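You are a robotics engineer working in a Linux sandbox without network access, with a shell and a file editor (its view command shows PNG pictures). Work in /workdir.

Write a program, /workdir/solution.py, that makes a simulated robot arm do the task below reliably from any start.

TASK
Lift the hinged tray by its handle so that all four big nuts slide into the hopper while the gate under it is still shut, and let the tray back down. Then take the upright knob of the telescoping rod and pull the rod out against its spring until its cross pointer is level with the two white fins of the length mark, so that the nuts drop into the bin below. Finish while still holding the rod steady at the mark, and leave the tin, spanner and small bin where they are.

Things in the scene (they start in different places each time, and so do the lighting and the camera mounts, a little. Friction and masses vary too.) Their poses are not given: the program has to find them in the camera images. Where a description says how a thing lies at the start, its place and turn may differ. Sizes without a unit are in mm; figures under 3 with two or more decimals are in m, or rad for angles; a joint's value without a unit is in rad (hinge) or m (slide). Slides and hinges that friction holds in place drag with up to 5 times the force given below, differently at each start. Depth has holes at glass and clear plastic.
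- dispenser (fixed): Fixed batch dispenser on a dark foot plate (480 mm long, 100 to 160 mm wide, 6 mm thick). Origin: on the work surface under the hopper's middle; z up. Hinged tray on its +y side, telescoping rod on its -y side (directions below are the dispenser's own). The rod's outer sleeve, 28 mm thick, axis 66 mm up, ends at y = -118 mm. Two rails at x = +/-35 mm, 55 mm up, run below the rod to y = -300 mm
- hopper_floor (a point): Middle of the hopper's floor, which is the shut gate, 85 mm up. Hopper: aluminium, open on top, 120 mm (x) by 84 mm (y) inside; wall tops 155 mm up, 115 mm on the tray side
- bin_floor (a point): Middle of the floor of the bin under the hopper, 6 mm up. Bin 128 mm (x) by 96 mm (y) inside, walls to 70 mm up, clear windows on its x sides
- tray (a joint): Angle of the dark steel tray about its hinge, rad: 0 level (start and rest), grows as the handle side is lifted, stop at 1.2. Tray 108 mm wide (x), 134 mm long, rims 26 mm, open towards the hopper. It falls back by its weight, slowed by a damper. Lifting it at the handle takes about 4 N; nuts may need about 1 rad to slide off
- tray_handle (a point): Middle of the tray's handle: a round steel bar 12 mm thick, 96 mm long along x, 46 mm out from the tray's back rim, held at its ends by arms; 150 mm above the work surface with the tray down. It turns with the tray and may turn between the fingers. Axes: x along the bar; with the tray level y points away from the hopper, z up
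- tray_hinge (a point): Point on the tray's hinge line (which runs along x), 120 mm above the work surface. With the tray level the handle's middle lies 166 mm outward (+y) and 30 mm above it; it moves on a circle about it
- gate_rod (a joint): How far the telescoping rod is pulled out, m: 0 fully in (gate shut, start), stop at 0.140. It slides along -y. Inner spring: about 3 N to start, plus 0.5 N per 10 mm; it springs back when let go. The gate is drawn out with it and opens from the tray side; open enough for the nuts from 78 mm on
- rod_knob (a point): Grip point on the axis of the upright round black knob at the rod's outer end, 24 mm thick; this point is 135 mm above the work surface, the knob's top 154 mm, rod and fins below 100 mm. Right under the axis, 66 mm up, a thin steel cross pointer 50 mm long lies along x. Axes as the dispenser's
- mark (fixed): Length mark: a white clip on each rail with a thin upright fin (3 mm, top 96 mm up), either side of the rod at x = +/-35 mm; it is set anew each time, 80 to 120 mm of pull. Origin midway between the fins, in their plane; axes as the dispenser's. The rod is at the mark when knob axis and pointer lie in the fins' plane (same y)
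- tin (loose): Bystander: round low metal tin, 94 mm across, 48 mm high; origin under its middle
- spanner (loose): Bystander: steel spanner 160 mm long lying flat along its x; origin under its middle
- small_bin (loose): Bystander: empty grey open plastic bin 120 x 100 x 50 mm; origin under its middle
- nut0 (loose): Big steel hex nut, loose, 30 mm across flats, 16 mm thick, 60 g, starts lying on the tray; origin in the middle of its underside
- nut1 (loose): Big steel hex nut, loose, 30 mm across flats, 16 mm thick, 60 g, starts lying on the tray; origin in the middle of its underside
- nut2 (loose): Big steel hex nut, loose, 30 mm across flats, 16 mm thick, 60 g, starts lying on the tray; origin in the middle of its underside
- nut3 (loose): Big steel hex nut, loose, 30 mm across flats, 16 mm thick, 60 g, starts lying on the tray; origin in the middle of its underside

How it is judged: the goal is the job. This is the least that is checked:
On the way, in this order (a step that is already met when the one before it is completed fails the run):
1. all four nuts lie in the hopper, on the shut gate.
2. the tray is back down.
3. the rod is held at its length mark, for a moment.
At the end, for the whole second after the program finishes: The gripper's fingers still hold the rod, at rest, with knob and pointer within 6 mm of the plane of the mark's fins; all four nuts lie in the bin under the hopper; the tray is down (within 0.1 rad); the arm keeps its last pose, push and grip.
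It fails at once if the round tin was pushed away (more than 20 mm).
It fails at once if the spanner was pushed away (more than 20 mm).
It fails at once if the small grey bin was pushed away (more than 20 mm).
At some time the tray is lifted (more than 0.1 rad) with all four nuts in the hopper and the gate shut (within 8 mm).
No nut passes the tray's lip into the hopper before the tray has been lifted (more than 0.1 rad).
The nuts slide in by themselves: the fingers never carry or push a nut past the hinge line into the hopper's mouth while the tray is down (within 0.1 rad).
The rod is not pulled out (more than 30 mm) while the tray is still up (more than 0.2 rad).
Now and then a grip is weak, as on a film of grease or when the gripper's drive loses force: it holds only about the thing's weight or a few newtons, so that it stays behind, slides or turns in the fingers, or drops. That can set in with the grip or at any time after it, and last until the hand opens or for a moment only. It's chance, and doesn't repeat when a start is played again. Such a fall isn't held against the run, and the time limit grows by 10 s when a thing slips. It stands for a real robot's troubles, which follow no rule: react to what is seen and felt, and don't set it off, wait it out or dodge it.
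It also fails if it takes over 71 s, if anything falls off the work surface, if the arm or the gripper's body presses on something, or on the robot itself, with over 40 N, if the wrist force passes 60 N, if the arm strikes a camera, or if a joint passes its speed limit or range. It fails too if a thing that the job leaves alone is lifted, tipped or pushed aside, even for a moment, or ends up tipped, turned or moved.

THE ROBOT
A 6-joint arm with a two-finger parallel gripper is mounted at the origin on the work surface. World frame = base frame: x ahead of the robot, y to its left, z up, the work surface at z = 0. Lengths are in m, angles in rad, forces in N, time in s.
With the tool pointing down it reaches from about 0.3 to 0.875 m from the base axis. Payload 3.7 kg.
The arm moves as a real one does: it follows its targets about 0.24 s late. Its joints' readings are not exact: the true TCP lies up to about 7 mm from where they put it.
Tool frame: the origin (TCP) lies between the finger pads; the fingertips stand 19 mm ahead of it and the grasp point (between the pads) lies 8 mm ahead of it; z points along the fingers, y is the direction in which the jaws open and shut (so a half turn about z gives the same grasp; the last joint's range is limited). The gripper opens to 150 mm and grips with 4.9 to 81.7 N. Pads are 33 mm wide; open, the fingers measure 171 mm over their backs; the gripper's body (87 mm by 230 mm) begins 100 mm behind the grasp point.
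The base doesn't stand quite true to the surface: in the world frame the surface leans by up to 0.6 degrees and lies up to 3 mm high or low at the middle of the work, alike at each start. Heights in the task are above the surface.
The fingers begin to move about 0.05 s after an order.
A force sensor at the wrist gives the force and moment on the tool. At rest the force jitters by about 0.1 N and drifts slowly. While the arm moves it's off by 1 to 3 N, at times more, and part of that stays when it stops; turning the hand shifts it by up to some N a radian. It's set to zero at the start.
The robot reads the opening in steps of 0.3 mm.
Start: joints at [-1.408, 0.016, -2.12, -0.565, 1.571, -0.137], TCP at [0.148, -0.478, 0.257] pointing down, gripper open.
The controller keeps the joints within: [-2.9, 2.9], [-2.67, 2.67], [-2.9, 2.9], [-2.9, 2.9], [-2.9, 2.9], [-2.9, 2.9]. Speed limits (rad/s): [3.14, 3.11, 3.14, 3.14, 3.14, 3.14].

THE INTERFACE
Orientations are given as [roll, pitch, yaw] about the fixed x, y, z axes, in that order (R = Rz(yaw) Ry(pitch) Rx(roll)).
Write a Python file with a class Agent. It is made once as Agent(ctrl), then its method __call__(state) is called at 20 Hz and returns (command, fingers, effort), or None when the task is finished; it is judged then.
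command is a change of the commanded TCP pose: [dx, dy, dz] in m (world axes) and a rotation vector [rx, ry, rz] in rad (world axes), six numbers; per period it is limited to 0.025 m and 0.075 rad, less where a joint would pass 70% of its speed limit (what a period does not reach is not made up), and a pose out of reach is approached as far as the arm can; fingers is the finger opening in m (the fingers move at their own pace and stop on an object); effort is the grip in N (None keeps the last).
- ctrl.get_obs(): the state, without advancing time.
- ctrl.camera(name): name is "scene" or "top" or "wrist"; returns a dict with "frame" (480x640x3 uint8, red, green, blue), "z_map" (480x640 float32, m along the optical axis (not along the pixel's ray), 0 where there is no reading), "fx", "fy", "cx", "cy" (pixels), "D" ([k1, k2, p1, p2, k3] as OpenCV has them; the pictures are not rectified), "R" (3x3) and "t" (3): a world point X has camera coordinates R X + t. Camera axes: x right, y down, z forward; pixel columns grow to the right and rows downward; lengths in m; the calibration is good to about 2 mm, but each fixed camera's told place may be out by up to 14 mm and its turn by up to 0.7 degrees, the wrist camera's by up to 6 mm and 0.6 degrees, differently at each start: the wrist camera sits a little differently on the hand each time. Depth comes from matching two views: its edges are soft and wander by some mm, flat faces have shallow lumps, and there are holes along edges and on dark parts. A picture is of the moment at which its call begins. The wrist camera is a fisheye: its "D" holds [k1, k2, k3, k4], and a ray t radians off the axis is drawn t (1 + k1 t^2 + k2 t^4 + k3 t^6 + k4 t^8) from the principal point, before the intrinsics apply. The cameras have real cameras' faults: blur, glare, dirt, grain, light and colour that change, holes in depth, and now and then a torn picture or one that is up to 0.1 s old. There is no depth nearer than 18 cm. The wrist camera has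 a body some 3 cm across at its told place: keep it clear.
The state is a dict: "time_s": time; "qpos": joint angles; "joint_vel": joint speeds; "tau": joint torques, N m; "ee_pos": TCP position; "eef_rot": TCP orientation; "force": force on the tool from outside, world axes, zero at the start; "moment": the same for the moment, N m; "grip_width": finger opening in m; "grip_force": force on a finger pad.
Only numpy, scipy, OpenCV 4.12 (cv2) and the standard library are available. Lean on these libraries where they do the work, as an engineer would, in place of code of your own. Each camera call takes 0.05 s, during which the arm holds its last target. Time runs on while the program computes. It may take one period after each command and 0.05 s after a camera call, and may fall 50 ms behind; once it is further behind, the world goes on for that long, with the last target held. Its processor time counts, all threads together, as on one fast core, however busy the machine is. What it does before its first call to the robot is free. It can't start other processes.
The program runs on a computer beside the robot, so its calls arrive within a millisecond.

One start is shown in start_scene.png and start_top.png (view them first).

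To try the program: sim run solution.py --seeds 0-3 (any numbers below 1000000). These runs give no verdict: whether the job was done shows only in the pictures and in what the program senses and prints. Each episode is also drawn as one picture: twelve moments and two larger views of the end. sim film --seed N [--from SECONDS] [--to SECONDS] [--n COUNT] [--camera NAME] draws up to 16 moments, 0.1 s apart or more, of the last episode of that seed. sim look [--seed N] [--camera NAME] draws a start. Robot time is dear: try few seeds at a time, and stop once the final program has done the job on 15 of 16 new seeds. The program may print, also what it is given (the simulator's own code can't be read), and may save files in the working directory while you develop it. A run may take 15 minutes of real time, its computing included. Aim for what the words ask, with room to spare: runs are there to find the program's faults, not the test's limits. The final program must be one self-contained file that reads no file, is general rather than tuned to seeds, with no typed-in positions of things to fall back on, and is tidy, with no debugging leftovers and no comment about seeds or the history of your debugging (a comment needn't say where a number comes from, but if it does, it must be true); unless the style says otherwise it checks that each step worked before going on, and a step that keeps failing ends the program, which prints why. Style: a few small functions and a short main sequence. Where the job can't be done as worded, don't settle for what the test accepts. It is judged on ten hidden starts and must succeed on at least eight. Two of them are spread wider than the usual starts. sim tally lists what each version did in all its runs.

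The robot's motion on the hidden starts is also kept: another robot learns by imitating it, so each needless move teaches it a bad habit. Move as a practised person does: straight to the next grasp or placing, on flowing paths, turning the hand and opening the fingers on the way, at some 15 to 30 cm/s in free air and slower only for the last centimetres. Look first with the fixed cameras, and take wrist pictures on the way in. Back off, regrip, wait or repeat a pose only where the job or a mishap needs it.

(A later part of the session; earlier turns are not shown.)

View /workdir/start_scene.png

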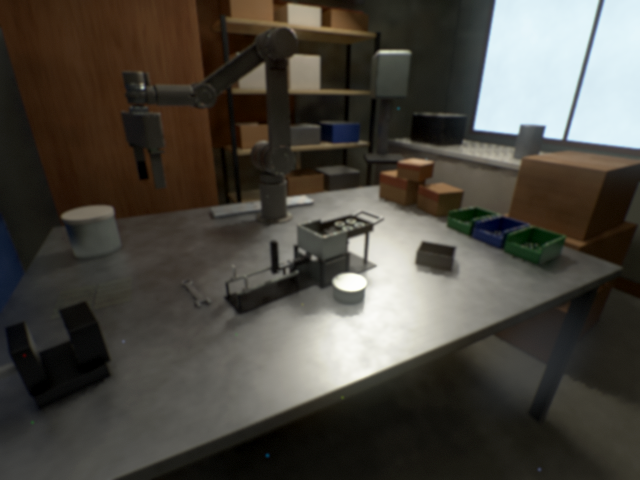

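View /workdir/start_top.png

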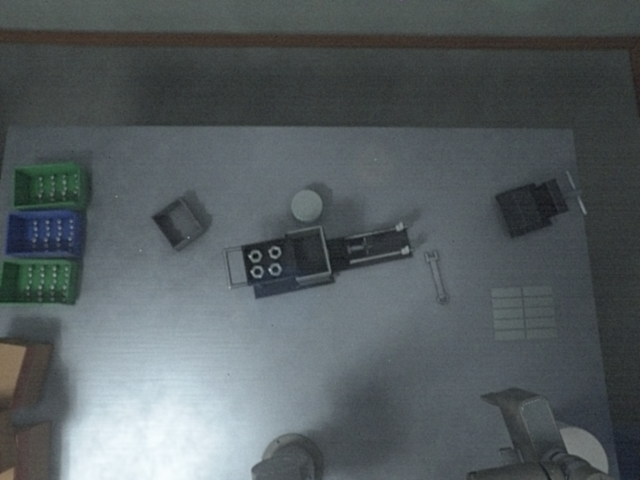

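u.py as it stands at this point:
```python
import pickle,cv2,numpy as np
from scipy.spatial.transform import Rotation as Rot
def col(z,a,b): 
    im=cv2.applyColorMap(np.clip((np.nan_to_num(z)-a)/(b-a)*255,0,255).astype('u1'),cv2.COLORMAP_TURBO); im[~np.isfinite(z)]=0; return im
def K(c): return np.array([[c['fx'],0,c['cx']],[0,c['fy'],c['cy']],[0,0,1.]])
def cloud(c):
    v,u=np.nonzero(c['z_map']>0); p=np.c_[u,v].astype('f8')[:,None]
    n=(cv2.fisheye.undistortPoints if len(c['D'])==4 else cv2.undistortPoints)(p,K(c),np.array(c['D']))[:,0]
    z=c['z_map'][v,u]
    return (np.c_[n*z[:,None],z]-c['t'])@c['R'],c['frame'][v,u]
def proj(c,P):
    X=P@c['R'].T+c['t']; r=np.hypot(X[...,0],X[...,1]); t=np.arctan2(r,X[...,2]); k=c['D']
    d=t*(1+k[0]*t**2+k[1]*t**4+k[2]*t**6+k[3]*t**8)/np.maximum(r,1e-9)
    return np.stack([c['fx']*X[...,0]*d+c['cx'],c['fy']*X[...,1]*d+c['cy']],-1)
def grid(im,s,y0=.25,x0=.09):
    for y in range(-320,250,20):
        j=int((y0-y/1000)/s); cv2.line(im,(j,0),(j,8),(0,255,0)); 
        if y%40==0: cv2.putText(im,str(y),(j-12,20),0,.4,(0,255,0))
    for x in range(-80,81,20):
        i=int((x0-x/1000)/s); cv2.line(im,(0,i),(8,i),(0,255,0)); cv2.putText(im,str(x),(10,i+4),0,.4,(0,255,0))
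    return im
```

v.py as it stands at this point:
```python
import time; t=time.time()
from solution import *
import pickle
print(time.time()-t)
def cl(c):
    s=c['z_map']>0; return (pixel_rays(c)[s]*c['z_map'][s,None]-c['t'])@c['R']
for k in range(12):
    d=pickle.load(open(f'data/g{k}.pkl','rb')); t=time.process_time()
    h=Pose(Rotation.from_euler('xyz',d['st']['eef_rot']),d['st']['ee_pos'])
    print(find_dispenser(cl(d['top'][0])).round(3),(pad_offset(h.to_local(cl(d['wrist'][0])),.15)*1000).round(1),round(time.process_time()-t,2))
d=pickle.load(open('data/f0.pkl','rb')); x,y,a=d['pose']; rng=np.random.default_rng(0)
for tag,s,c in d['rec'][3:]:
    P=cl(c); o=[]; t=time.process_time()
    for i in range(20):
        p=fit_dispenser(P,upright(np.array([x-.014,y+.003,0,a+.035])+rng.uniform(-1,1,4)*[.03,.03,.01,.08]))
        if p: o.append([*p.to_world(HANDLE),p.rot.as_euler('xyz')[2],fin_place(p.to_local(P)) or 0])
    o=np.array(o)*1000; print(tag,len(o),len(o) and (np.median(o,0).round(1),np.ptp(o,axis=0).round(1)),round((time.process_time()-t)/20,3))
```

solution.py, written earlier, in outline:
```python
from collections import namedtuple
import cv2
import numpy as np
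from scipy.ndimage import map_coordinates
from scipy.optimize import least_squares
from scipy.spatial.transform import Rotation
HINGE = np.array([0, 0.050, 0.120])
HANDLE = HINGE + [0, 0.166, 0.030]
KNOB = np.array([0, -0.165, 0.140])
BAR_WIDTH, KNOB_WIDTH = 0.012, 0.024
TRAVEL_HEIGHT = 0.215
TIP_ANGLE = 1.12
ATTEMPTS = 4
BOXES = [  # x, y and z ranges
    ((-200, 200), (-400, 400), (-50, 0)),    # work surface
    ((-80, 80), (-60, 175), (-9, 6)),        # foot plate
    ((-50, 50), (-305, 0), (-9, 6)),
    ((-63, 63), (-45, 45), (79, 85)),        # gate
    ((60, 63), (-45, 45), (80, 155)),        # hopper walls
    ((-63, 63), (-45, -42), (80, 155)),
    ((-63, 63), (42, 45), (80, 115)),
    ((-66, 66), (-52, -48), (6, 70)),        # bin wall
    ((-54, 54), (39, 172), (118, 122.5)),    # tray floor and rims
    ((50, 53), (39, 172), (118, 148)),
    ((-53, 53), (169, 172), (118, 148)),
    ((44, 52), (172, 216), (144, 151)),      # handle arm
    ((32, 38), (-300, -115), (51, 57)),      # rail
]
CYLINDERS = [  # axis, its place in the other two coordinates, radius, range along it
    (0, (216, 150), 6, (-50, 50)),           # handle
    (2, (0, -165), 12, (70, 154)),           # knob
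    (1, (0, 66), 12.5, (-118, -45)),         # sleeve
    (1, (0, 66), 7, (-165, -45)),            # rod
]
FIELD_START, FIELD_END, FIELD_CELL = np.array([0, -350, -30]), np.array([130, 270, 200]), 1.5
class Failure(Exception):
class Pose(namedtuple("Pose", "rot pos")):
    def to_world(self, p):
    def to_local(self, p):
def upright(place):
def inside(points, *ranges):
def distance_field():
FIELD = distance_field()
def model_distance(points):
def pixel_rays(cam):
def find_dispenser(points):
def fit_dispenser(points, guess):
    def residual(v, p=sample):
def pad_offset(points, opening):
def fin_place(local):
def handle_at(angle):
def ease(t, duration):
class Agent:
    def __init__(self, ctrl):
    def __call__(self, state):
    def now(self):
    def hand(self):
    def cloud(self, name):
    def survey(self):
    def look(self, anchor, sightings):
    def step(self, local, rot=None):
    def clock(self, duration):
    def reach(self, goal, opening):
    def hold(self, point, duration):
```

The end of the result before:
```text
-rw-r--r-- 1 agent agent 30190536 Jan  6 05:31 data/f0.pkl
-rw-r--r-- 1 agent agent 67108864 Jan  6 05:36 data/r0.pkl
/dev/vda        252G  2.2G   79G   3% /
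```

```bash
cd /workdir; rm data/r0.pkl; python3 - <<'E'
s=open('wrap.txt').read()
s=s.replace("""            _pk.dump(dict(rec=s.c.rec,log=s.log),open(f'/workdir/data/r{k}.pkl','wb'))""","""            _pk.dump(dict(n=len(s.c.rec),log=s.log),open(f'/workdir/data/r{k}.pkl','wb'))
            for i,x in enumerate(s.c.rec): _pk.dump(x,open(f'/workdir/data/p{k}_{i}.pkl','wb'))""")
open('wrap.txt','w').write(s)
E
cat >> u.py <<'E'
def load(k):
    d=pickle.load(open(f'data/r{k}.pkl','rb')); return d['log'],[pickle.load(open(f'data/p{k}_{i}.pkl','rb')) for i in range(d['n'])]
E
cat solution.py wrap.txt > dev.py; sim run dev.py --seeds 1-2
cat > lg.py <<'E'
from u import *
import sys
from solution import upright
log=pickle.load(open(f'data/r{sys.argv[1]}.pkl','rb'))['log']; a,b,st=map(float,sys.argv[2:5])
for s in [s for s in log if a<=s['time_s']<=b][::int(st)]:
    f=upright(s['place']); print(f"{s['time_s']:.2f}",(f.to_local(s['ee_pos'])*1000).round(1),(f.to_local(s['target'])*1000).round(1),f.rot.inv().apply(s['force']).round(1),round(s['grip_width']*1000,1),round(s['grip_force'],1),round(s['cpu']*1000))
E
python3 lg.py 0 4 18 2
```

```text
seed 1: ran (19.36 s, 0.11 s of it while the program computed)
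  peaks (forces smoothed over 0.04 s; joint_speed as a share of its limit): {'wrist_N': 31.26, 'joint_speed': 0.23}
  printed:
    [0.597      0.093      0.         0.26179939] [-0.00116735 -0.00369451 -0.00125072]
    2.56 [600.9  72.4   3.9 285.1] -0.26648859000141445
    2.91 [601.2  72.4   2.7 287.4] -0.2652962238113159
    3.26 [ 6.015e+02  7.240e+01 -6.000e-01  2.864e+02] -0.26724495932927833
    3.61 [6.024e+02 7.260e+01 5.000e-01 2.843e+02] -0.26831373018340954
    3.96 [ 6.036e+02  7.270e+01 -3.000e-01  2.858e+02] -0.26895151339350204
    4.31 [604.   73.4  -0.9 285. ] -0.2692024456790413
    4.66 [604.8  72.6  -1.3 288.6] -0.26750704611511467
    11.66 [604.8  72.6  -3.7 287.8] -0.2655542661749838
    12.01 [604.1  72.6  -4.5 285.8] -0.26809884189332284
    12.36 [603.5  72.   -6.9 281.2] -0.2663970686587137
    12.71 [602.8  71.9  -6.4 277.1] -0.26616563850661423
    13.06 [602.8  71.4  -6.  280.2] -0.26737414000232307
    13.41 [602.5  71.   -5.7 278.8] -0.26614088455801305
    13.76 [602.5  70.8  -5.3 279.7] -0.26579664352316856
    14.11 [602.5  70.6  -5.2 278.8] -0.265594499539702
    [ 0.         -0.26648859  0.14      ] -0.26700909867688016
    [ 0.         -0.26648859  0.14      ] -0.2669779560667449
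    [ 0.         -0.26648859  0.14      ] -0.26704047925523067
    log 0 end 17.76
seed 2: ran (19.42 s, 0.12 s of it while the program computed)
  peaks (forces smoothed over 0.04 s; joint_speed as a share of its limit): {'wrist_N': 23.23, 'joint_speed': 0.21}
  printed:
    [ 0.543       0.063       0.         -0.26179939] [-0.00325396  0.00149084  0.00066917]
    2.27 [ 525.9   61.3    1.4 -232.7] -0.2552250273098863
    2.62 [ 525.4   61.7    1.3 -237. ] -0.2544281132221994
    2.97 [ 525.4   61.     0.8 -234.9] -0.25362050720875456
    3.32 [ 5.254e+02  6.090e+01  2.000e-01 -2.350e+02] -0.2538770330250863
    3.67 [ 525.8   61.9   -0.6 -239.1] -0.25640883919037527
    4.02 [ 5.265e+02  6.210e+01 -1.000e-01 -2.343e+02] -0.2573445818887138
    4.37 [ 526.4   62.2   -0.7 -231. ] -0.2529415922123097
    4.72 [ 5.264e+02  6.230e+01 -5.000e-01 -2.364e+02] -0.2574406651056661
    11.67 [ 526.9   63.2   -1.  -234.1] -0.25725804317453704
    12.02 [ 526.1   63.2   -1.6 -237.6] -0.2569481923701724
    12.37 [ 526.6   62.6   -2.1 -233. ] -0.2561340794738126
    12.72 [ 526.3   62.3   -4.4 -233.6] -0.2554304512079658
    13.07 [ 525.9   62.5   -4.9 -238.3] -0.25608663844159474
    13.42 [ 526.    61.2   -5.7 -239.1] -0.25311355764252974
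    13.77 [ 525.9   62.    -5.8 -241.4] -0.25324256460123196
    14.12 [ 526.4   62.    -5.6 -244.1] -0.2534973266797337
    [ 0.         -0.25532774  0.14      ] -0.2543842403257575
    [ 0.         -0.25532774  0.14      ] -0.25436582957623893
    [ 0.         -0.25532774  0.14      ] -0.2544396635972783
    log 1 end 17.82
seed 1 drawn, picture: /workdir/pics/film_16_1.png
seed 2 drawn, picture: /workdir/pics/film_16_2.png
2 run
4.06 [-35.  177.5 260.1] [ -5.  210.4 251.3] [2.7 3.  0.3] 42.0 0.0 1
4.16 [-24.4 190.1 259.2] [ -1.1 214.7 244.8] [1.7 2.  0.9] 42.0 0.0 0
4.26 [-15.3 200.6 256.2] [ -0.  216.  235.8] [1.  1.  0.2] 42.0 0.0 1
4.41 [ -6.5 210.2 246.9] [  0.  216.  217.6] [0.9 2.6 1.4] 42.0 0.0 1
4.51 [ -3.2 213.1 239.8] [  0.  216.  202.8] [1.4 2.7 1.2] 42.0 0.0 1
4.61 [ -1.2 214.3 229.1] [ -0.  216.  188.1] [2.  1.5 1.1] 42.0 0.0 1
4.76 [ -0.7 215.  208.7] [ -0.  216.  170.2] [ 1.3  0.9 -0.3] 42.0 0.0 1
4.86 [ -0.3 215.2 196.2] [  0.  216.  161.4] [1.5 2.6 0.5] 42.0 0.0 0
4.96 [-2.000e-01  2.152e+02  1.833e+02] [  0.  216.  155.1] [-0.6  1.2 -0.2] 42.0 0.0 1
5.06 [ -0.4 215.2 171.9] [  0.  216.  151.3] [-0.2  2.4 -0.1] 42.0 0.0 1
5.16 [ -0.4 215.2 163.2] [ -0. 216. 150.] [ 0.6  1.1 -0.1] 42.0 0.0 1
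5.26 [-2.000e-01  2.152e+02  1.574e+02] [ -0. 216. 150.] [ 1.   2.7 -1.3] 42.0 0.0 1
5.36 [-1.000e-01  2.154e+02  1.540e+02] [ -0. 216. 150.] [ 0.8  1.5 -0.1] 42.0 0.0 1
5.46 [  0.  215.5 152.5] [ -0. 216. 150.] [ 0.9  1.9 -0.1] 42.0 0.0 0
5.56 [1.000e-01 2.155e+02 1.519e+02] [  0. 216. 150.] [1.3 1.8 0.2] 42.0 0.0 1
5.66 [1.000e-01 2.155e+02 1.515e+02] [  0. 216. 150.] [0.8 2.  0.1] 31.0 0.0 0
5.76 [1.000e-01 2.155e+02 1.512e+02] [  0. 216. 150.] [ 0.8  2.1 -0. ] 14.3 0.0 1
5.86 [1.000e-01 2.150e+02 1.512e+02] [ -0. 216. 150.] [-1.5 -1.1  2.9] 11.6 25.0 1
5.96 [1.000e-01 2.150e+02 1.512e+02] [ -0. 216. 150.] [-1.6 -1.6  3.4] 11.6 25.0 0
6.11 [1.000e-01 2.150e+02 1.512e+02] [  0.  215.8 151.1] [-3.4 -2.5  5.7] 11.6 25.0 2
6.21 [1.000e-01 2.150e+02 1.512e+02] [ -0.  215.1 154.4] [-3.3 -2.6  5.7] 11.6 25.0 1
6.31 [1.000e-01 2.150e+02 1.512e+02] [ -0.  213.9 159.9] [ 0.4 -2.3  3.3] 11.6 25.0 1
6.41 [ -0.  214.8 152.3] [ -0.  211.9 167.5] [ 9.1 -1.2 -4.3] 11.6 25.0 1
6.51 [ -0.  214.1 155.8] [  0.  208.7 177.1] [10.5 -1.8 -6.5] 11.6 25.0 1
6.61 [-1.000e-01  2.128e+02  1.615e+02] [ -0.  204.1 188.6] [ 9.8 -0.1 -7.1] 11.6 25.0 1
6.71 [-1.000e-01  2.108e+02  1.692e+02] [ -0.  198.1 200.7] [ 7.8 -0.8 -4.4] 11.6 25.0 1
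6.81 [-1.000e-01  2.077e+02  1.788e+02] [  0.  191.2 212.3] [ 8.3  2.7 -7.4] 11.6 25.0 1
6.91 [-2.000e-01  2.036e+02  1.897e+02] [  0.  183.4 223.3] [ 6.1  4.7 -6. ] 11.6 25.0 2
7.01 [-2.000e-01  1.983e+02  2.010e+02] [ -0.  174.7 233.6] [ 4.4  6.4 -4.3] 11.6 25.0 1
7.11 [ -0.3 192.1 212.2] [  0.  165.2 243.2] [ 2.9 10.  -1.4] 11.6 25.0 1
7.21 [ -0.4 185.1 223.1] [ -0. 155. 252.] [-0.5 10.7 -0.6] 11.6 25.0 1
7.36 [ -0.3 172.5 238.3] [ -0.  138.5 263.6] [-6.4 11.8  4.8] 11.6 25.0 1
7.46 [ -0.3 164.2 246.7] [ -0.  121.6 272.7] [-4.8 14.2  7.9] 11.6 25.0 18
7.61 [ -0.4 149.9 259.3] [  0.  112.4 276.7] [-14.7  18.3  13.3] 11.6 24.9 0
7.76 [-2.000e-01  1.339e+02  2.695e+02] [ -0.  102.  280.5] [-18.6  14.7  19. ] 11.6 25.0 0
7.86 [-1.000e-01  1.241e+02  2.745e+02] [ -0.   96.4 282.2] [-19.8  16.4  18.6] 11.6 25.1 14
8.01 [-1.000e-01  1.117e+02  2.796e+02] [  0.   95.3 282.5] [-20.3  13.9  20.3] 11.6 25.1 1
8.16 [-1.000e-01  1.039e+02  2.823e+02] [  0.   95.3 282.5] [-19.2  11.3  19.5] 11.6 25.1 1
8.26 [-1.000e-01  1.013e+02  2.831e+02] [ -0.   95.3 282.5] [-19.7  11.   19.4] 11.6 25.1 0
8.36 [-1.000e-01  1.001e+02  2.834e+02] [ -0.   95.3 282.5] [-19.3  10.7  19.2] 11.6 25.1 0
8.51 [-1.000e-01  9.940e+01  2.836e+02] [  0.   95.3 282.5] [-19.1  10.7  19.4] 11.6 25.1 1
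8.61 [-1.000e-01  9.930e+01  2.836e+02] [ -0.   95.3 282.5] [-19.   10.9  19.3] 11.6 25.1 1
8.71 [-1.000e-01  9.920e+01  2.836e+02] [  0.   95.3 282.5] [-19.   10.7  19.3] 11.6 25.1 1
8.96 [-1.000e-01  9.920e+01  2.837e+02] [ -0.   96.6 282.1] [-19.1  10.9  19.3] 11.6 25.1 1
9.06 [-1.000e-01  9.920e+01  2.837e+02] [  0.  100.4 281. ] [-19.1  10.9  19.3] 11.6 25.1 1
9.16 [-1.000e-01  9.920e+01  2.837e+02] [ -0.  106.6 278.9] [-18.1   9.7  18.6] 11.6 25.1 2
9.26 [-2.000e-01  1.004e+02  2.833e+02] [  0.  115.1 275.6] [-11.    6.5  11. ] 11.6 25.1 1
9.36 [-1.000e-01  1.041e+02  2.821e+02] [  0.  125.9 270.7] [-13.2   5.2  12.5] 11.6 25.1 1
9.46 [ -0.  110.2 279.7] [ -0.  138.5 263.6] [-10.6   4.9   9.3] 11.6 25.0 1
9.56 [  0.  118.9 275.7] [ -0.  151.5 254.8] [-8.2  4.6  8.9] 11.6 25.0 1
9.66 [1.000e-01 1.296e+02 2.700e+02] [ -0.  163.6 244.7] [-7.4  2.7  6.6] 11.6 25.0 1
9.76 [2.000e-01 1.413e+02 2.625e+02] [ -0.  174.7 233.6] [-4.6  2.7  5.8] 11.6 25.0 1
9.86 [  0.3 153.1 253.6] [ -0.  184.8 221.5] [-2.6  1.8  4.1] 11.6 25.0 1
9.96 [  0.5 164.5 243.3] [  0.  193.6 208.5] [-2.4  2.7  2.3] 11.6 25.0 1
10.06 [  0.6 175.1 231.9] [  0.  201.2 194.7] [0.8 1.6 2.5] 11.6 25.0 1
10.16 [  0.7 184.5 219.7] [  0.  207.1 181.5] [0.1 0.9 2.1] 11.6 25.0 1
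10.26 [  0.8 192.9 206.8] [ -0.  211.  170.4] [ 2.5 -0.6  2.2] 11.6 25.0 1
10.36 [  0.8 199.8 193.8] [ -0.  213.5 161.5] [ 4.  -0.7  1. ] 11.6 25.0 0
10.46 [  0.9 205.1 181.8] [  0.  215.  155.1] [ 4.6 -0.8  0.5] 11.6 25.0 1
10.56 [  0.9 208.8 171.6] [ -0.  215.8 151.3] [ 5.1 -1.  -1.4] 11.6 25.0 1
10.66 [  1.  211.4 163.5] [  0. 216. 150.] [ 6.2 -1.3 -0.5] 11.6 25.0 1
10.76 [  1.  213.  157.7] [  0. 216. 150.] [ 7.1 -0.7 -1.5] 11.6 25.0 1
10.86 [  1.  213.8 154.2] [  0. 216. 150.] [ 7.4 -1.1 -0.6] 11.6 25.0 0
11.01 [  1.  214.3 152.1] [  0. 216. 150.] [ 6.9 -1.8 -1.1] 11.6 25.0 1
11.11 [-2.000e-01  2.156e+02  1.508e+02] [  0. 216. 150.] [0.8 2.1 0.3] 22.6 0.0 1
11.21 [ -0.5 216.  150.4] [  0.  216.  152.7] [0.9 2.  0.2] 37.8 0.0 1
11.31 [ -0.5 215.9 150.5] [  0.  216.  160.6] [1. 2. 0.] 41.4 0.0 1
11.41 [ -0.9 215.7 151. ] [  0.  216.  173.9] [ 1.3  1.8 -1.4] 42.0 0.0 0
11.51 [ -1.1 215.7 155.7] [  0.  216.  191.1] [ 1.   1.1 -1.5] 42.0 0.0 1
11.61 [ -0.6 215.7 166. ] [  0.  215.5 204.4] [-0.2  2.2 -0.8] 42.0 0.0 2
11.76 [  0.3 215.9 188. ] [  0.  207.7 214.3] [1.5 1.1 1. ] 42.0 0.0 1
11.86 [  0.5 215.4 200.4] [  0.  197.3 215. ] [0.1 2.9 1.3] 42.0 0.0 2
11.96 [  0.5 211.5 209.1] [  0.  182.7 215. ] [1.5 1.8 1.1] 42.0 0.0 2
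12.11 [  0.5 198.2 214.5] [ -0. 153. 215.] [ 1.5  2.1 -1.1] 54.5 0.0 1
12.21 [  0.7 185.9 215.6] [  0.  128.5 215. ] [1.3 3.2 1.4] 55.7 0.0 0
12.31 [  0.4 167.6 215.5] [ -0.  103.5 215. ] [ 1.7  2.1 -0.4] 56.0 0.0 1
12.46 [1.000e-01 1.346e+02 2.153e+02] [ -0.  66. 215.] [1.  1.8 0.7] 56.0 0.0 0
12.56 [2.000e-01 1.129e+02 2.154e+02] [ -0.  41. 215.] [1.6 2.4 1. ] 56.0 0.0 1
12.66 [2.000e-01 8.770e+01 2.154e+02] [  0.  16. 215.] [1.1 1.3 1.5] 56.0 0.0 2
12.81 [1.000e-01 4.980e+01 2.168e+02] [ -0.  -21.5 215. ] [1.  1.4 0.1] 56.0 0.0 1
12.91 [  0.5  26.8 217.5] [ -0.  -46.5 215. ] [2.5 2.2 0.7] 56.0 0.0 1
13.01 [  0.6   1.  217.4] [ -0.  -71.5 215. ] [0.4 0.6 1.5] 56.0 0.0 1
13.16 [  0.6 -37.6 216.8] [  -0.  -107.8  215. ] [0.4 2.1 0.8] 56.0 0.0 0
13.26 [  0.5 -60.6 216.5] [   0.  -127.5  215. ] [ 2.4  3.3 -0.8] 56.0 0.0 2
13.36 [  0.5 -85.6 216.5] [  -0.  -143.1  214.3] [ 1.5  2.  -0.1] 56.0 0.0 1
13.51 [ 2.000e-01 -1.183e+02  2.160e+02] [  -0.  -158.7  208.7] [ 0.5  1.1 -0. ] 56.0 0.0 1
13.61 [   0.4 -133.9  215. ] [  -0.  -163.9  201.8] [0.8 0.5 0.1] 56.0 0.0 1
13.71 [ 1.000e-01 -1.466e+02  2.116e+02] [   0.  -165.   192.5] [ 0.4  1.5 -0.6] 56.0 0.0 1
13.86 [   0.3 -158.6  203. ] [   0. -165.  174.] [ 1.4  1.5 -1. ] 56.0 0.0 1
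13.96 [   1.  -162.3  196.1] [   0.  -165.   162.3] [0.9 2.7 1.1] 56.0 0.0 0
14.06 [   0.8 -163.8  184.8] [  -0. -165.  153.] [0.9 1.  0.3] 56.0 0.0 1
14.21 [ 1.000e-01 -1.643e+02  1.668e+02] [   0.  -165.   143.8] [0.6 1.5 0.9] 56.0 0.0 1
14.31 [   0.2 -164.7  158.1] [  -0.  -165.   140.7] [0.9 1.7 0. ] 56.0 0.0 1
14.41 [   0.2 -165.   150.9] [  -0. -165.  140.] [0.9 2.4 0. ] 56.0 0.0 1
14.51 [   0.  -165.1  145.7] [  -0. -165.  140.] [ 0.9  2.7 -0.9] 56.0 0.0 1
14.61 [   0.  -165.3  143.1] [   0. -165.  140.] [ 1.1  2.2 -0. ] 56.0 0.0 1
14.71 [ 1.000e-01 -1.655e+02  1.421e+02] [  -0. -165.  140.] [ 1.   2.1 -0. ] 56.0 0.0 1
14.81 [   0.2 -165.6  141.6] [   0. -165.  140.] [ 1.   1.8 -0.1] 45.0 0.0 1
14.91 [ 1.000e-01 -1.656e+02  1.414e+02] [   0. -165.  140.] [0.9 1.9 0.2] 28.3 0.0 1
15.01 [   0.2 -165.3  141.2] [   0. -165.  140.] [-2.3  4.9  4.9] 23.2 40.0 1
15.11 [   0.2 -165.3  141.2] [   0. -165.  140.] [-2.4  5.1  4.8] 23.2 40.0 1
15.21 [   0.2 -165.3  141.2] [  -0.  -165.2  140. ] [-2.5  5.4  5.3] 23.2 40.0 18
15.36 [   0.2 -165.4  141.2] [   0.  -167.1  140. ] [-2.9  5.5  6.2] 23.2 40.0 1
15.46 [   0.2 -165.4  141.2] [   0.  -170.9  140. ] [-2.8  5.5  7.7] 23.2 40.0 1
15.56 [   0.2 -166.3  141.2] [  -0.  -176.5  140. ] [-2.8  5.8  7.2] 23.2 40.0 1
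15.66 [   0.2 -168.9  141.2] [   0. -184.  140.] [-4.3  6.8  7.6] 23.2 40.0 1
15.76 [   0.2 -173.   141.2] [   0.  -193.4  140. ] [-4.3  7.4  7.1] 23.2 40.0 1
15.86 [   0.2 -178.9  141.2] [  -0.  -204.5  140. ] [-5.5  7.2  8.4] 23.2 40.0 1
15.96 [   0.2 -186.6  141.2] [   0.  -215.7  140. ] [-5.8  7.4  9.7] 23.2 40.0 1
16.06 [ 1.000e-01 -1.960e+02  1.411e+02] [  -0. -227.  140.] [-7.1  7.2  8.2] 23.2 40.0 1
16.16 [ 1.000e-01 -2.064e+02  1.411e+02] [  -0.  -238.1  140. ] [-7.   9.9 10.4] 23.2 40.0 1
16.26 [ 1.000e-01 -2.172e+02  1.411e+02] [   0.  -247.5  140. ] [-6.8  9.6 10.5] 23.2 40.0 1
16.36 [ 1.00e-01 -2.28e+02  1.41e+02] [   0. -255.  140.] [-6.8 10.2  9.3] 23.2 40.0 1
16.46 [ 2.000e-01 -2.380e+02  1.409e+02] [   0.  -260.6  140. ] [-4.5  9.2  5.2] 23.2 40.0 1
16.56 [ 2.000e-01 -2.466e+02  1.408e+02] [  -0.  -264.4  140. ] [-5.3  9.7  7.4] 23.2 40.0 1
16.66 [   0.3 -253.5  140.7] [  -0.  -266.3  140. ] [-3.8  8.8  5.6] 23.2 40.0 1
16.76 [   0.3 -258.7  140.6] [   0.  -266.5  140. ] [-3.9 10.4  7.5] 23.2 40.0 1
16.86 [   0.3 -262.1  140.6] [   0.  -266.5  140. ] [-3.4 10.1  6.8] 23.2 40.0 0
16.96 [   0.3 -263.9  140.6] [   0.  -266.5  140. ] [-3.3 10.1  7.6] 23.2 40.0 2
17.06 [   0.3 -264.7  140.6] [   0.  -266.5  140. ] [-3.6 10.3  7.2] 23.2 40.0 21
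17.21 [   0.3 -265.1  140.6] [   0.  -266.5  140. ] [-3.6 10.7  7.1] 23.2 40.0 1
17.31 [   0.3 -265.2  140.6] [  -0.  -266.5  140. ] [-3.4 10.5  7. ] 23.2 40.0 1
17.41 [   0.3 -265.3  140.6] [  -0.  -266.5  140. ] [-3.6 10.5  6.9] 23.2 40.0 19
17.56 [   0.3 -265.3  140.6] [   0.  -266.5  140. ] [-3.6 10.5  7.1] 23.2 40.0 1
17.66 [   0.3 -265.3  140.6] [   0.  -266.5  140. ] [-3.6 10.5  7. ] 23.2 40.0 1
17.76 [   0.3 -265.3  140.6] [  -0.  -266.5  140. ] [-3.4 10.5  7.1] 23.2 40.0 60
```

```bash
cd /workdir; python3 lg.py 1 5.5 11.2 4; cat > v2.py <<'E'
from u import *
import sys
log,rec=load(int(sys.argv[1])); a,b=map(float,sys.argv[2:4])
ims=[]
for n,s,c,pl,ce in rec:
    if a<s['time_s']<b and n=='wrist':
        im=np.hstack([c['frame'][170:370,120:520,::-1],col(c['z_map'],.15,.45)[170:370,120:520]]); im=cv2.resize(im,None,fx=1.2,fy=1.2)
        cv2.putText(im,f"{s['time_s']:.2f}",(5,20),0,.6,(0,255,0)); ims.append(im)
if len(ims)%2: ims.append(ims[0]*0)
cv2.imwrite(sys.argv[4],np.vstack([np.hstack(ims[i:i+2]) for i in range(0,len(ims),2)]))
E
python3 v2.py 0 5.5 13.5 a.png; python3 v2.py 1 13.5 19 b.png
```

View /workdir/a.png

View /workdir/b.png

```text
5.52 [  0.3 215.6 152.2] [ -0. 216. 150.] [-0.6  0.3  0.3] 42.0 0.0 1
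5.72 [  0.3 215.6 151.4] [ -0. 216. 150.] [-0.1  0.3  0.2] 22.9 0.0 1
5.92 [  0.3 216.  151.2] [ -0. 216. 150.] [1.1 3.1 0.8] 11.6 25.0 1
6.17 [  0.3 216.  151.2] [ -0.  215.5 152.5] [0.8 4.1 0.6] 11.6 25.0 1
6.37 [2.000e-01 2.159e+02 1.517e+02] [  0.  213.  163.4] [ 7.   8.9 -2.6] 11.6 25.0 1
6.57 [2.000e-01 2.144e+02 1.591e+02] [  0.  206.6 182.6] [ 9.4  9.  -4.4] 11.6 25.0 1
6.77 [2.000e-01 2.101e+02 1.750e+02] [ -0.  194.8 206.6] [ 9.1 10.9 -3.3] 11.6 25.0 0
6.97 [1.000e-01 2.013e+02 1.971e+02] [  0.  179.2 228.5] [ 6.  11.1 -1.1] 11.6 25.0 1
7.17 [  0.  188.3 219.9] [ -0.  160.2 247.7] [ 4.3 12.8  2.1] 11.6 25.0 1
7.42 [-1.000e-01  1.671e+02  2.448e+02] [  0.  132.6 267.1] [-1.7  9.4  4.8] 11.6 25.0 1
7.67 [-1.000e-01  1.425e+02  2.652e+02] [ -0.  105.  279.5] [-5.2 12.6 10. ] 11.6 25.0 21
7.97 [-2.000e-01  1.148e+02  2.807e+02] [  0.   95.6 282.4] [-9.8  9.2 14.1] 11.6 25.0 1
8.22 [-2.000e-01  1.026e+02  2.847e+02] [  0.   95.3 282.5] [-11.4   8.2  15.3] 11.6 25.0 1
8.42 [-2.000e-01  1.001e+02  2.854e+02] [ -0.   95.3 282.5] [-11.2   8.2  15.6] 11.6 25.0 15
8.67 [-2.000e-01  9.960e+01  2.856e+02] [ -0.   95.3 282.5] [-11.    8.4  15.5] 11.6 25.0 1
9.02 [-2.000e-01  9.950e+01  2.856e+02] [  0.   98.2 281.7] [-11.    8.4  15.6] 11.6 25.0 1
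9.22 [-2.000e-01  9.990e+01  2.855e+02] [  0.  110.6 277.4] [-8.2  7.2 15.4] 11.6 25.0 1
9.42 [-1.000e-01  1.079e+02  2.827e+02] [ -0.  131.9 267.4] [-11.7   5.5  17.7] 11.6 25.0 1
9.62 [-1.000e-01  1.252e+02  2.747e+02] [ -0.  157.6 249.9] [-9.1  4.8 13.7] 11.6 25.0 1
9.82 [  0.  148.5 259.8] [  0.  179.9 227.7] [-6.   4.9  9.6] 11.6 25.0 0
10.02 [1.000e-01 1.711e+02 2.392e+02] [  0.  197.6 201.7] [-4.4  7.2  9.5] 11.6 25.0 1
10.22 [  0.3 190.3 214.5] [  0.  209.2 175.7] [-3.4  4.5  5.2] 11.6 25.0 1
10.42 [  0.3 204.2 188.4] [ -0.  214.3 158. ] [-1.7  5.   3.8] 11.6 25.0 1
10.62 [  0.4 211.6 167.6] [ -0.  215.9 150.3] [1.5 5.8 1.4] 11.6 25.0 1
10.82 [  0.4 214.6 155.7] [  0. 216. 150.] [2.2 4.9 1.5] 11.6 25.0 1
11.07 [2.000e-01 2.150e+02 1.513e+02] [  0. 216. 150.] [-0.6  0.   0.6] 15.5 0.0 0
```

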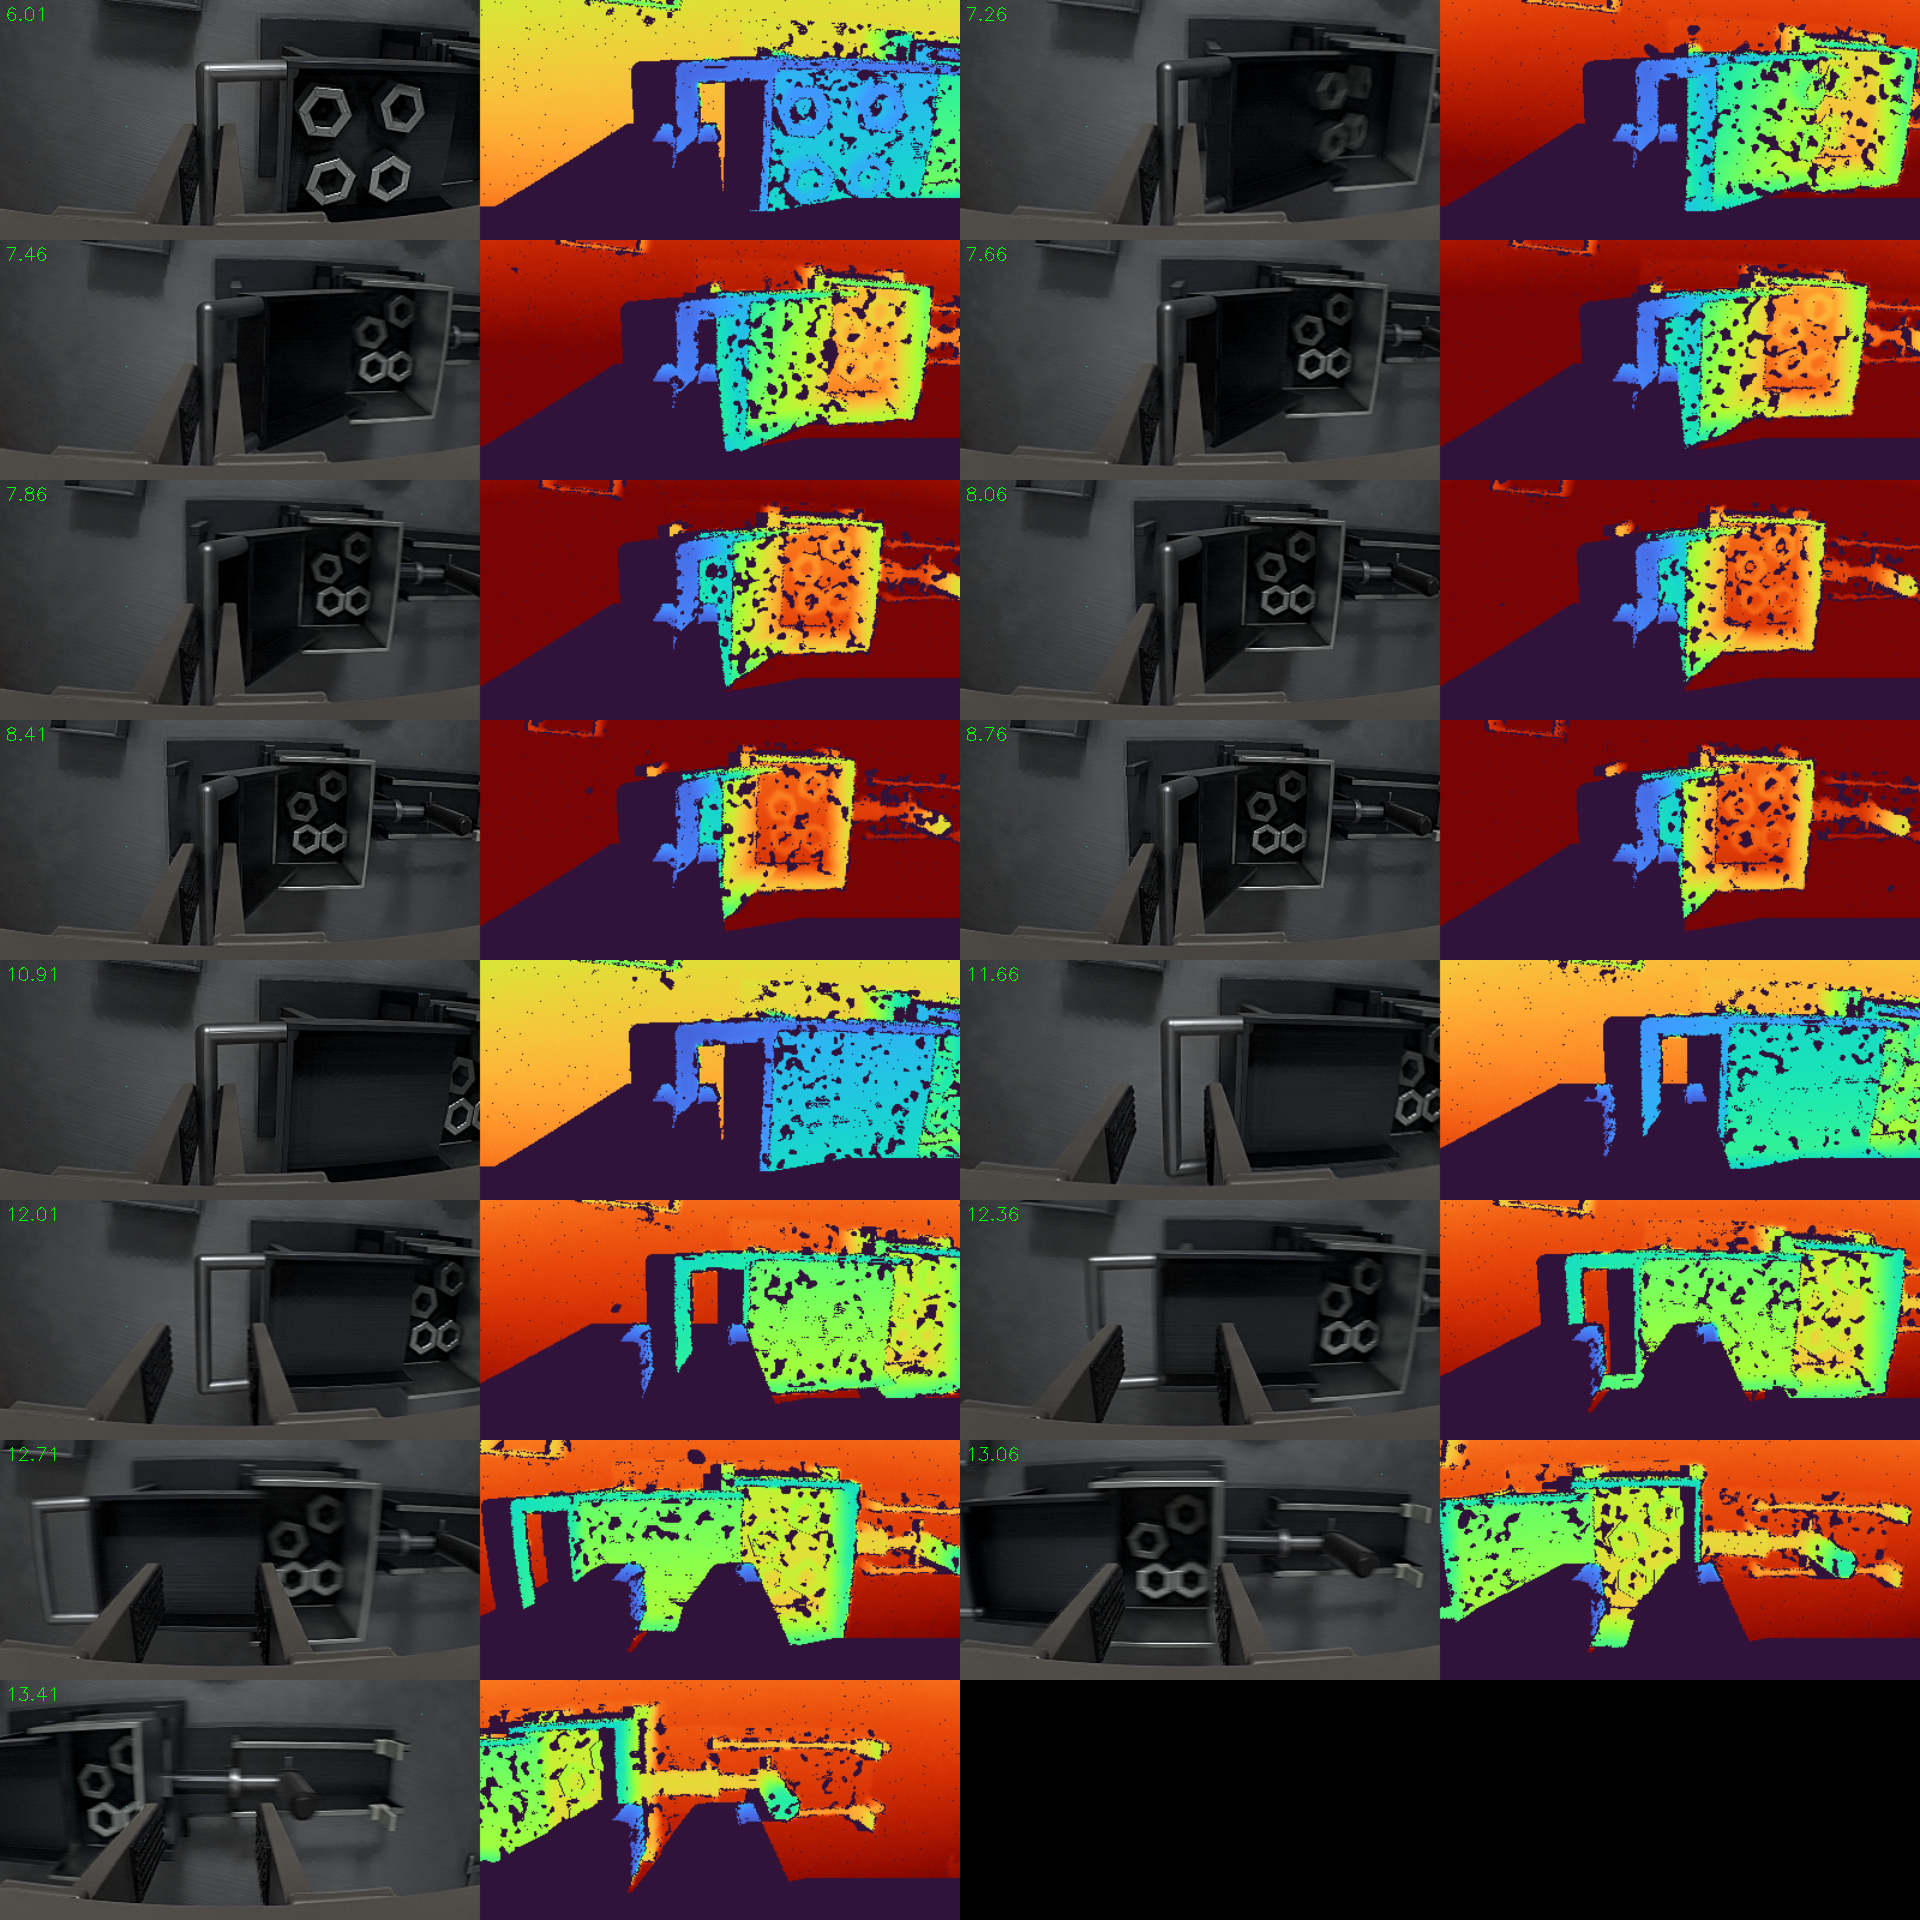

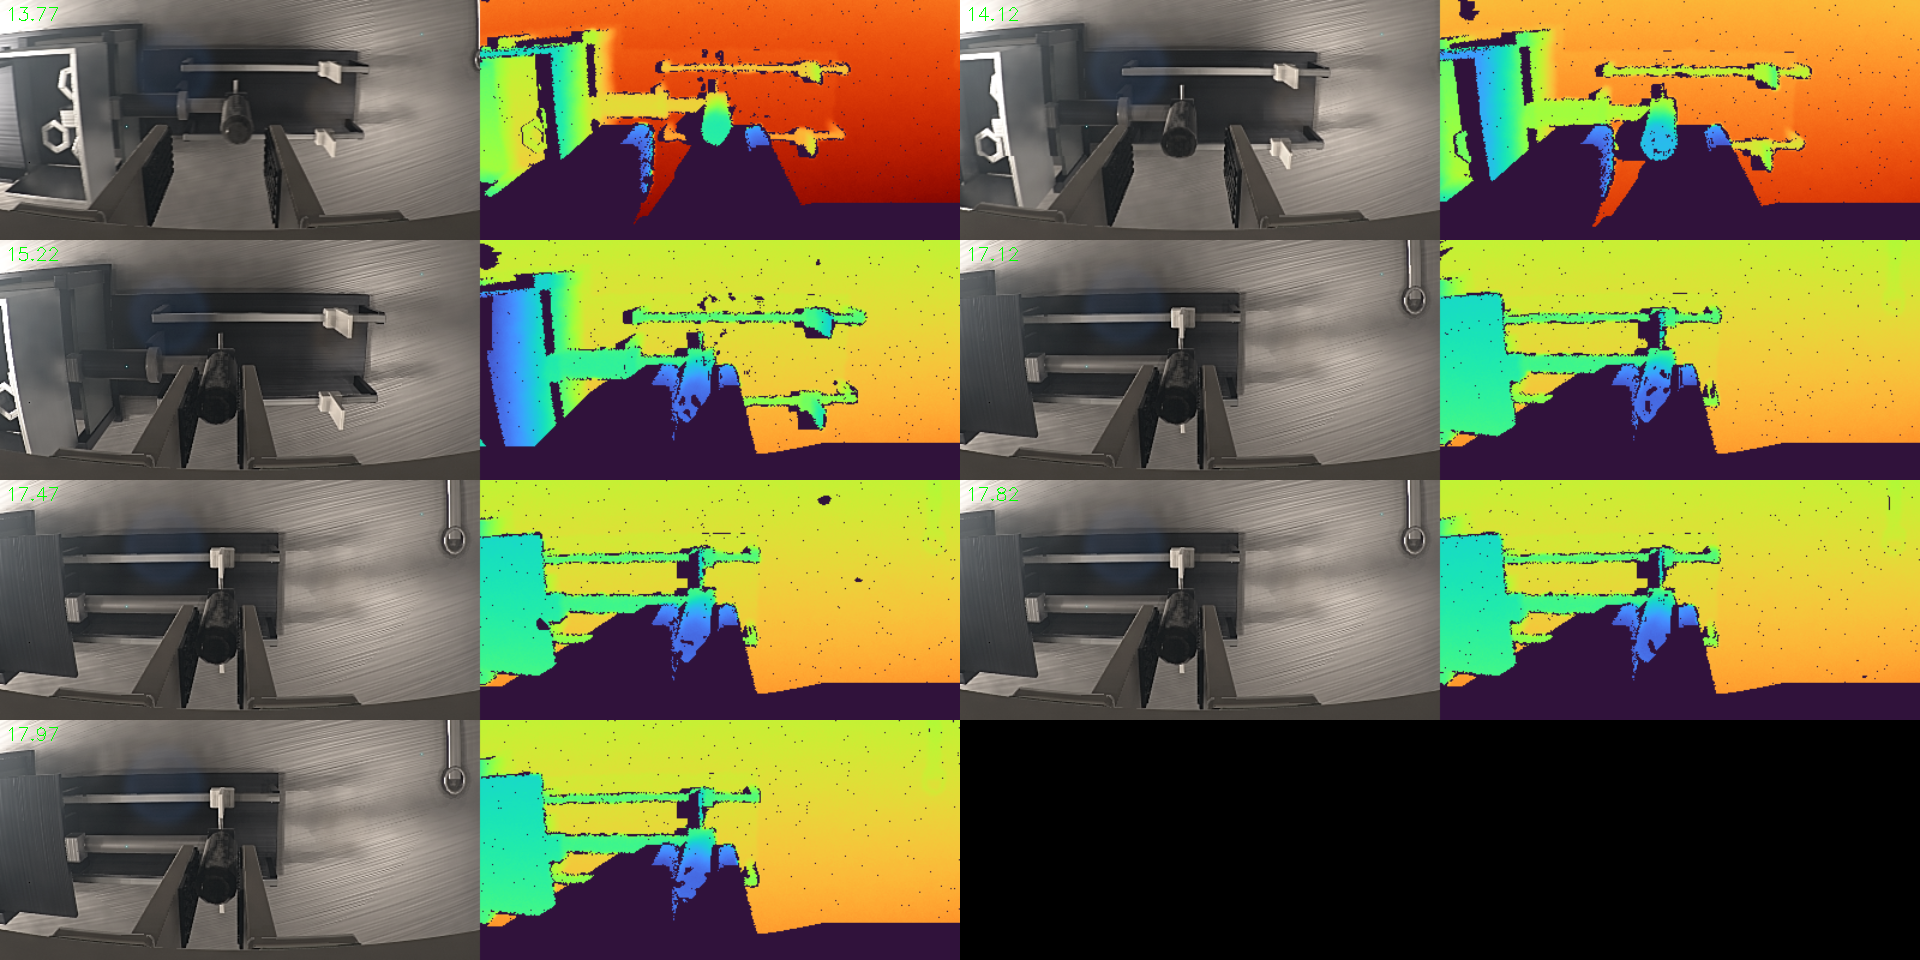

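```bash
cd /workdir; cat > v.py <<'E'
from u import *
from solution import *
ims=[]
def topim(c,pl):
    P,_=cloud(c); L=upright(pl).to_local(P); z0=np.median(inside(L,(-.2,.2),(-.2,.2),(-.03,.03))[:,2]); L[:,2]-=z0
    h=inside(L,(-.045,.045),(-.028,.028),(-.02,.2))[:,2]; print('  top',len(h),np.percentile(h*1000,[10,50,75,90,97]).round(),(h>.08).sum())
    L=inside(L,(-.09,.09),(-.09,.09),(-.02,.2)); H=np.full((61,61),np.nan); np.fmax.at(H,(((.09-L[:,0])/.003).astype(int),((.09-L[:,1])/.003).astype(int)),L[:,2])
    im=cv2.resize(col(H,0,.16),None,fx=5,fy=5,interpolation=0); cv2.rectangle(im,(103,75),(197,225),(255,255,255)); ims.append(im)
for k in (0,1):
    log,rec=load(k); pl0=find_dispenser(cloud(rec[0][2])[0])
    for n,s,c,pl,ce in rec:
        if n=='top': topim(c,pl0)
        if n=='wrist' and 4.5<s['time_s']<12.2:
            L=upright(pl).to_local(cloud(c)[0]-Rot.from_euler('xyz',s['eef_rot']).apply(ce))
            h=inside(L,(-.04,.04),(.05,.16),(.11,.15))[:,2]
            print(round(s['time_s'],2),len(inside(np.c_[abs(L[:,0]),L[:,1:]],(.022,.04),(.205,.227),(.143,.162))),len(h),len(h) and (np.percentile(h,25).round(4),(h>np.percentile(h,25)+.010).mean().round(4)))
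cv2.imwrite('a.png',np.vstack([np.hstack(ims[:4]),np.hstack(ims[4:])]))
E
python3 v.py
```

View /workdir/a.png

```text
  top 601 [80. 85. 88. 90. 93.] 527
4.66 232 5928 (np.float64(0.1166), np.float64(0.3401))
6.01 467 9537 (np.float64(0.1175), np.float64(0.3619))
7.26 0 3199 (np.float64(0.1314), np.float64(0.3154))
7.46 0 1830 (np.float64(0.1273), np.float64(0.4601))
7.66 0 1229 (np.float64(0.1266), np.float64(0.5289))
7.86 0 930 (np.float64(0.1275), np.float64(0.4129))
8.06 0 776 (np.float64(0.1277), np.float64(0.4072))
8.41 0 605 (np.float64(0.1283), np.float64(0.4397))
8.76 0 654 (np.float64(0.1291), np.float64(0.4037))
  top 599 [ 83.  91.  94.  97. 100.] 588
10.91 439 9221 (np.float64(0.1182), np.float64(0.0))
11.66 381 8717 (np.float64(0.1169), np.float64(0.0))
12.01 304 7013 (np.float64(0.1191), np.float64(0.0))
  top 450 [ 4. 10. 14. 17. 24.] 0
  top 470 [ 4. 10. 13. 17. 35.] 0
  top 537 [81. 85. 87. 89. 90.] 508
4.72 234 6965 (np.float64(0.1176), np.float64(0.2785))
6.02 442 9426 (np.float64(0.1178), np.float64(0.3194))
7.27 0 3044 (np.float64(0.1372), np.float64(0.1692))
7.47 0 2040 (np.float64(0.1272), np.float64(0.4505))
7.67 0 1425 (np.float64(0.1271), np.float64(0.4204))
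7.87 0 1055 (np.float64(0.1274), np.float64(0.4455))
8.07 0 832 (np.float64(0.1272), np.float64(0.4447))
8.42 0 702 (np.float64(0.1283), np.float64(0.4459))
8.77 0 758 (np.float64(0.1288), np.float64(0.4288))
  top 492 [ 86.  92.  97. 104. 113.] 489
10.92 471 9275 (np.float64(0.1185), np.float64(0.0))
11.67 360 8208 (np.float64(0.1173), np.float64(0.0))
12.02 370 7304 (np.float64(0.1176), np.float64(0.0001))
  top 413 [ 6. 12. 18. 25. 34.] 0
  top 312 [ 5. 14. 21. 31. 38.] 0
```

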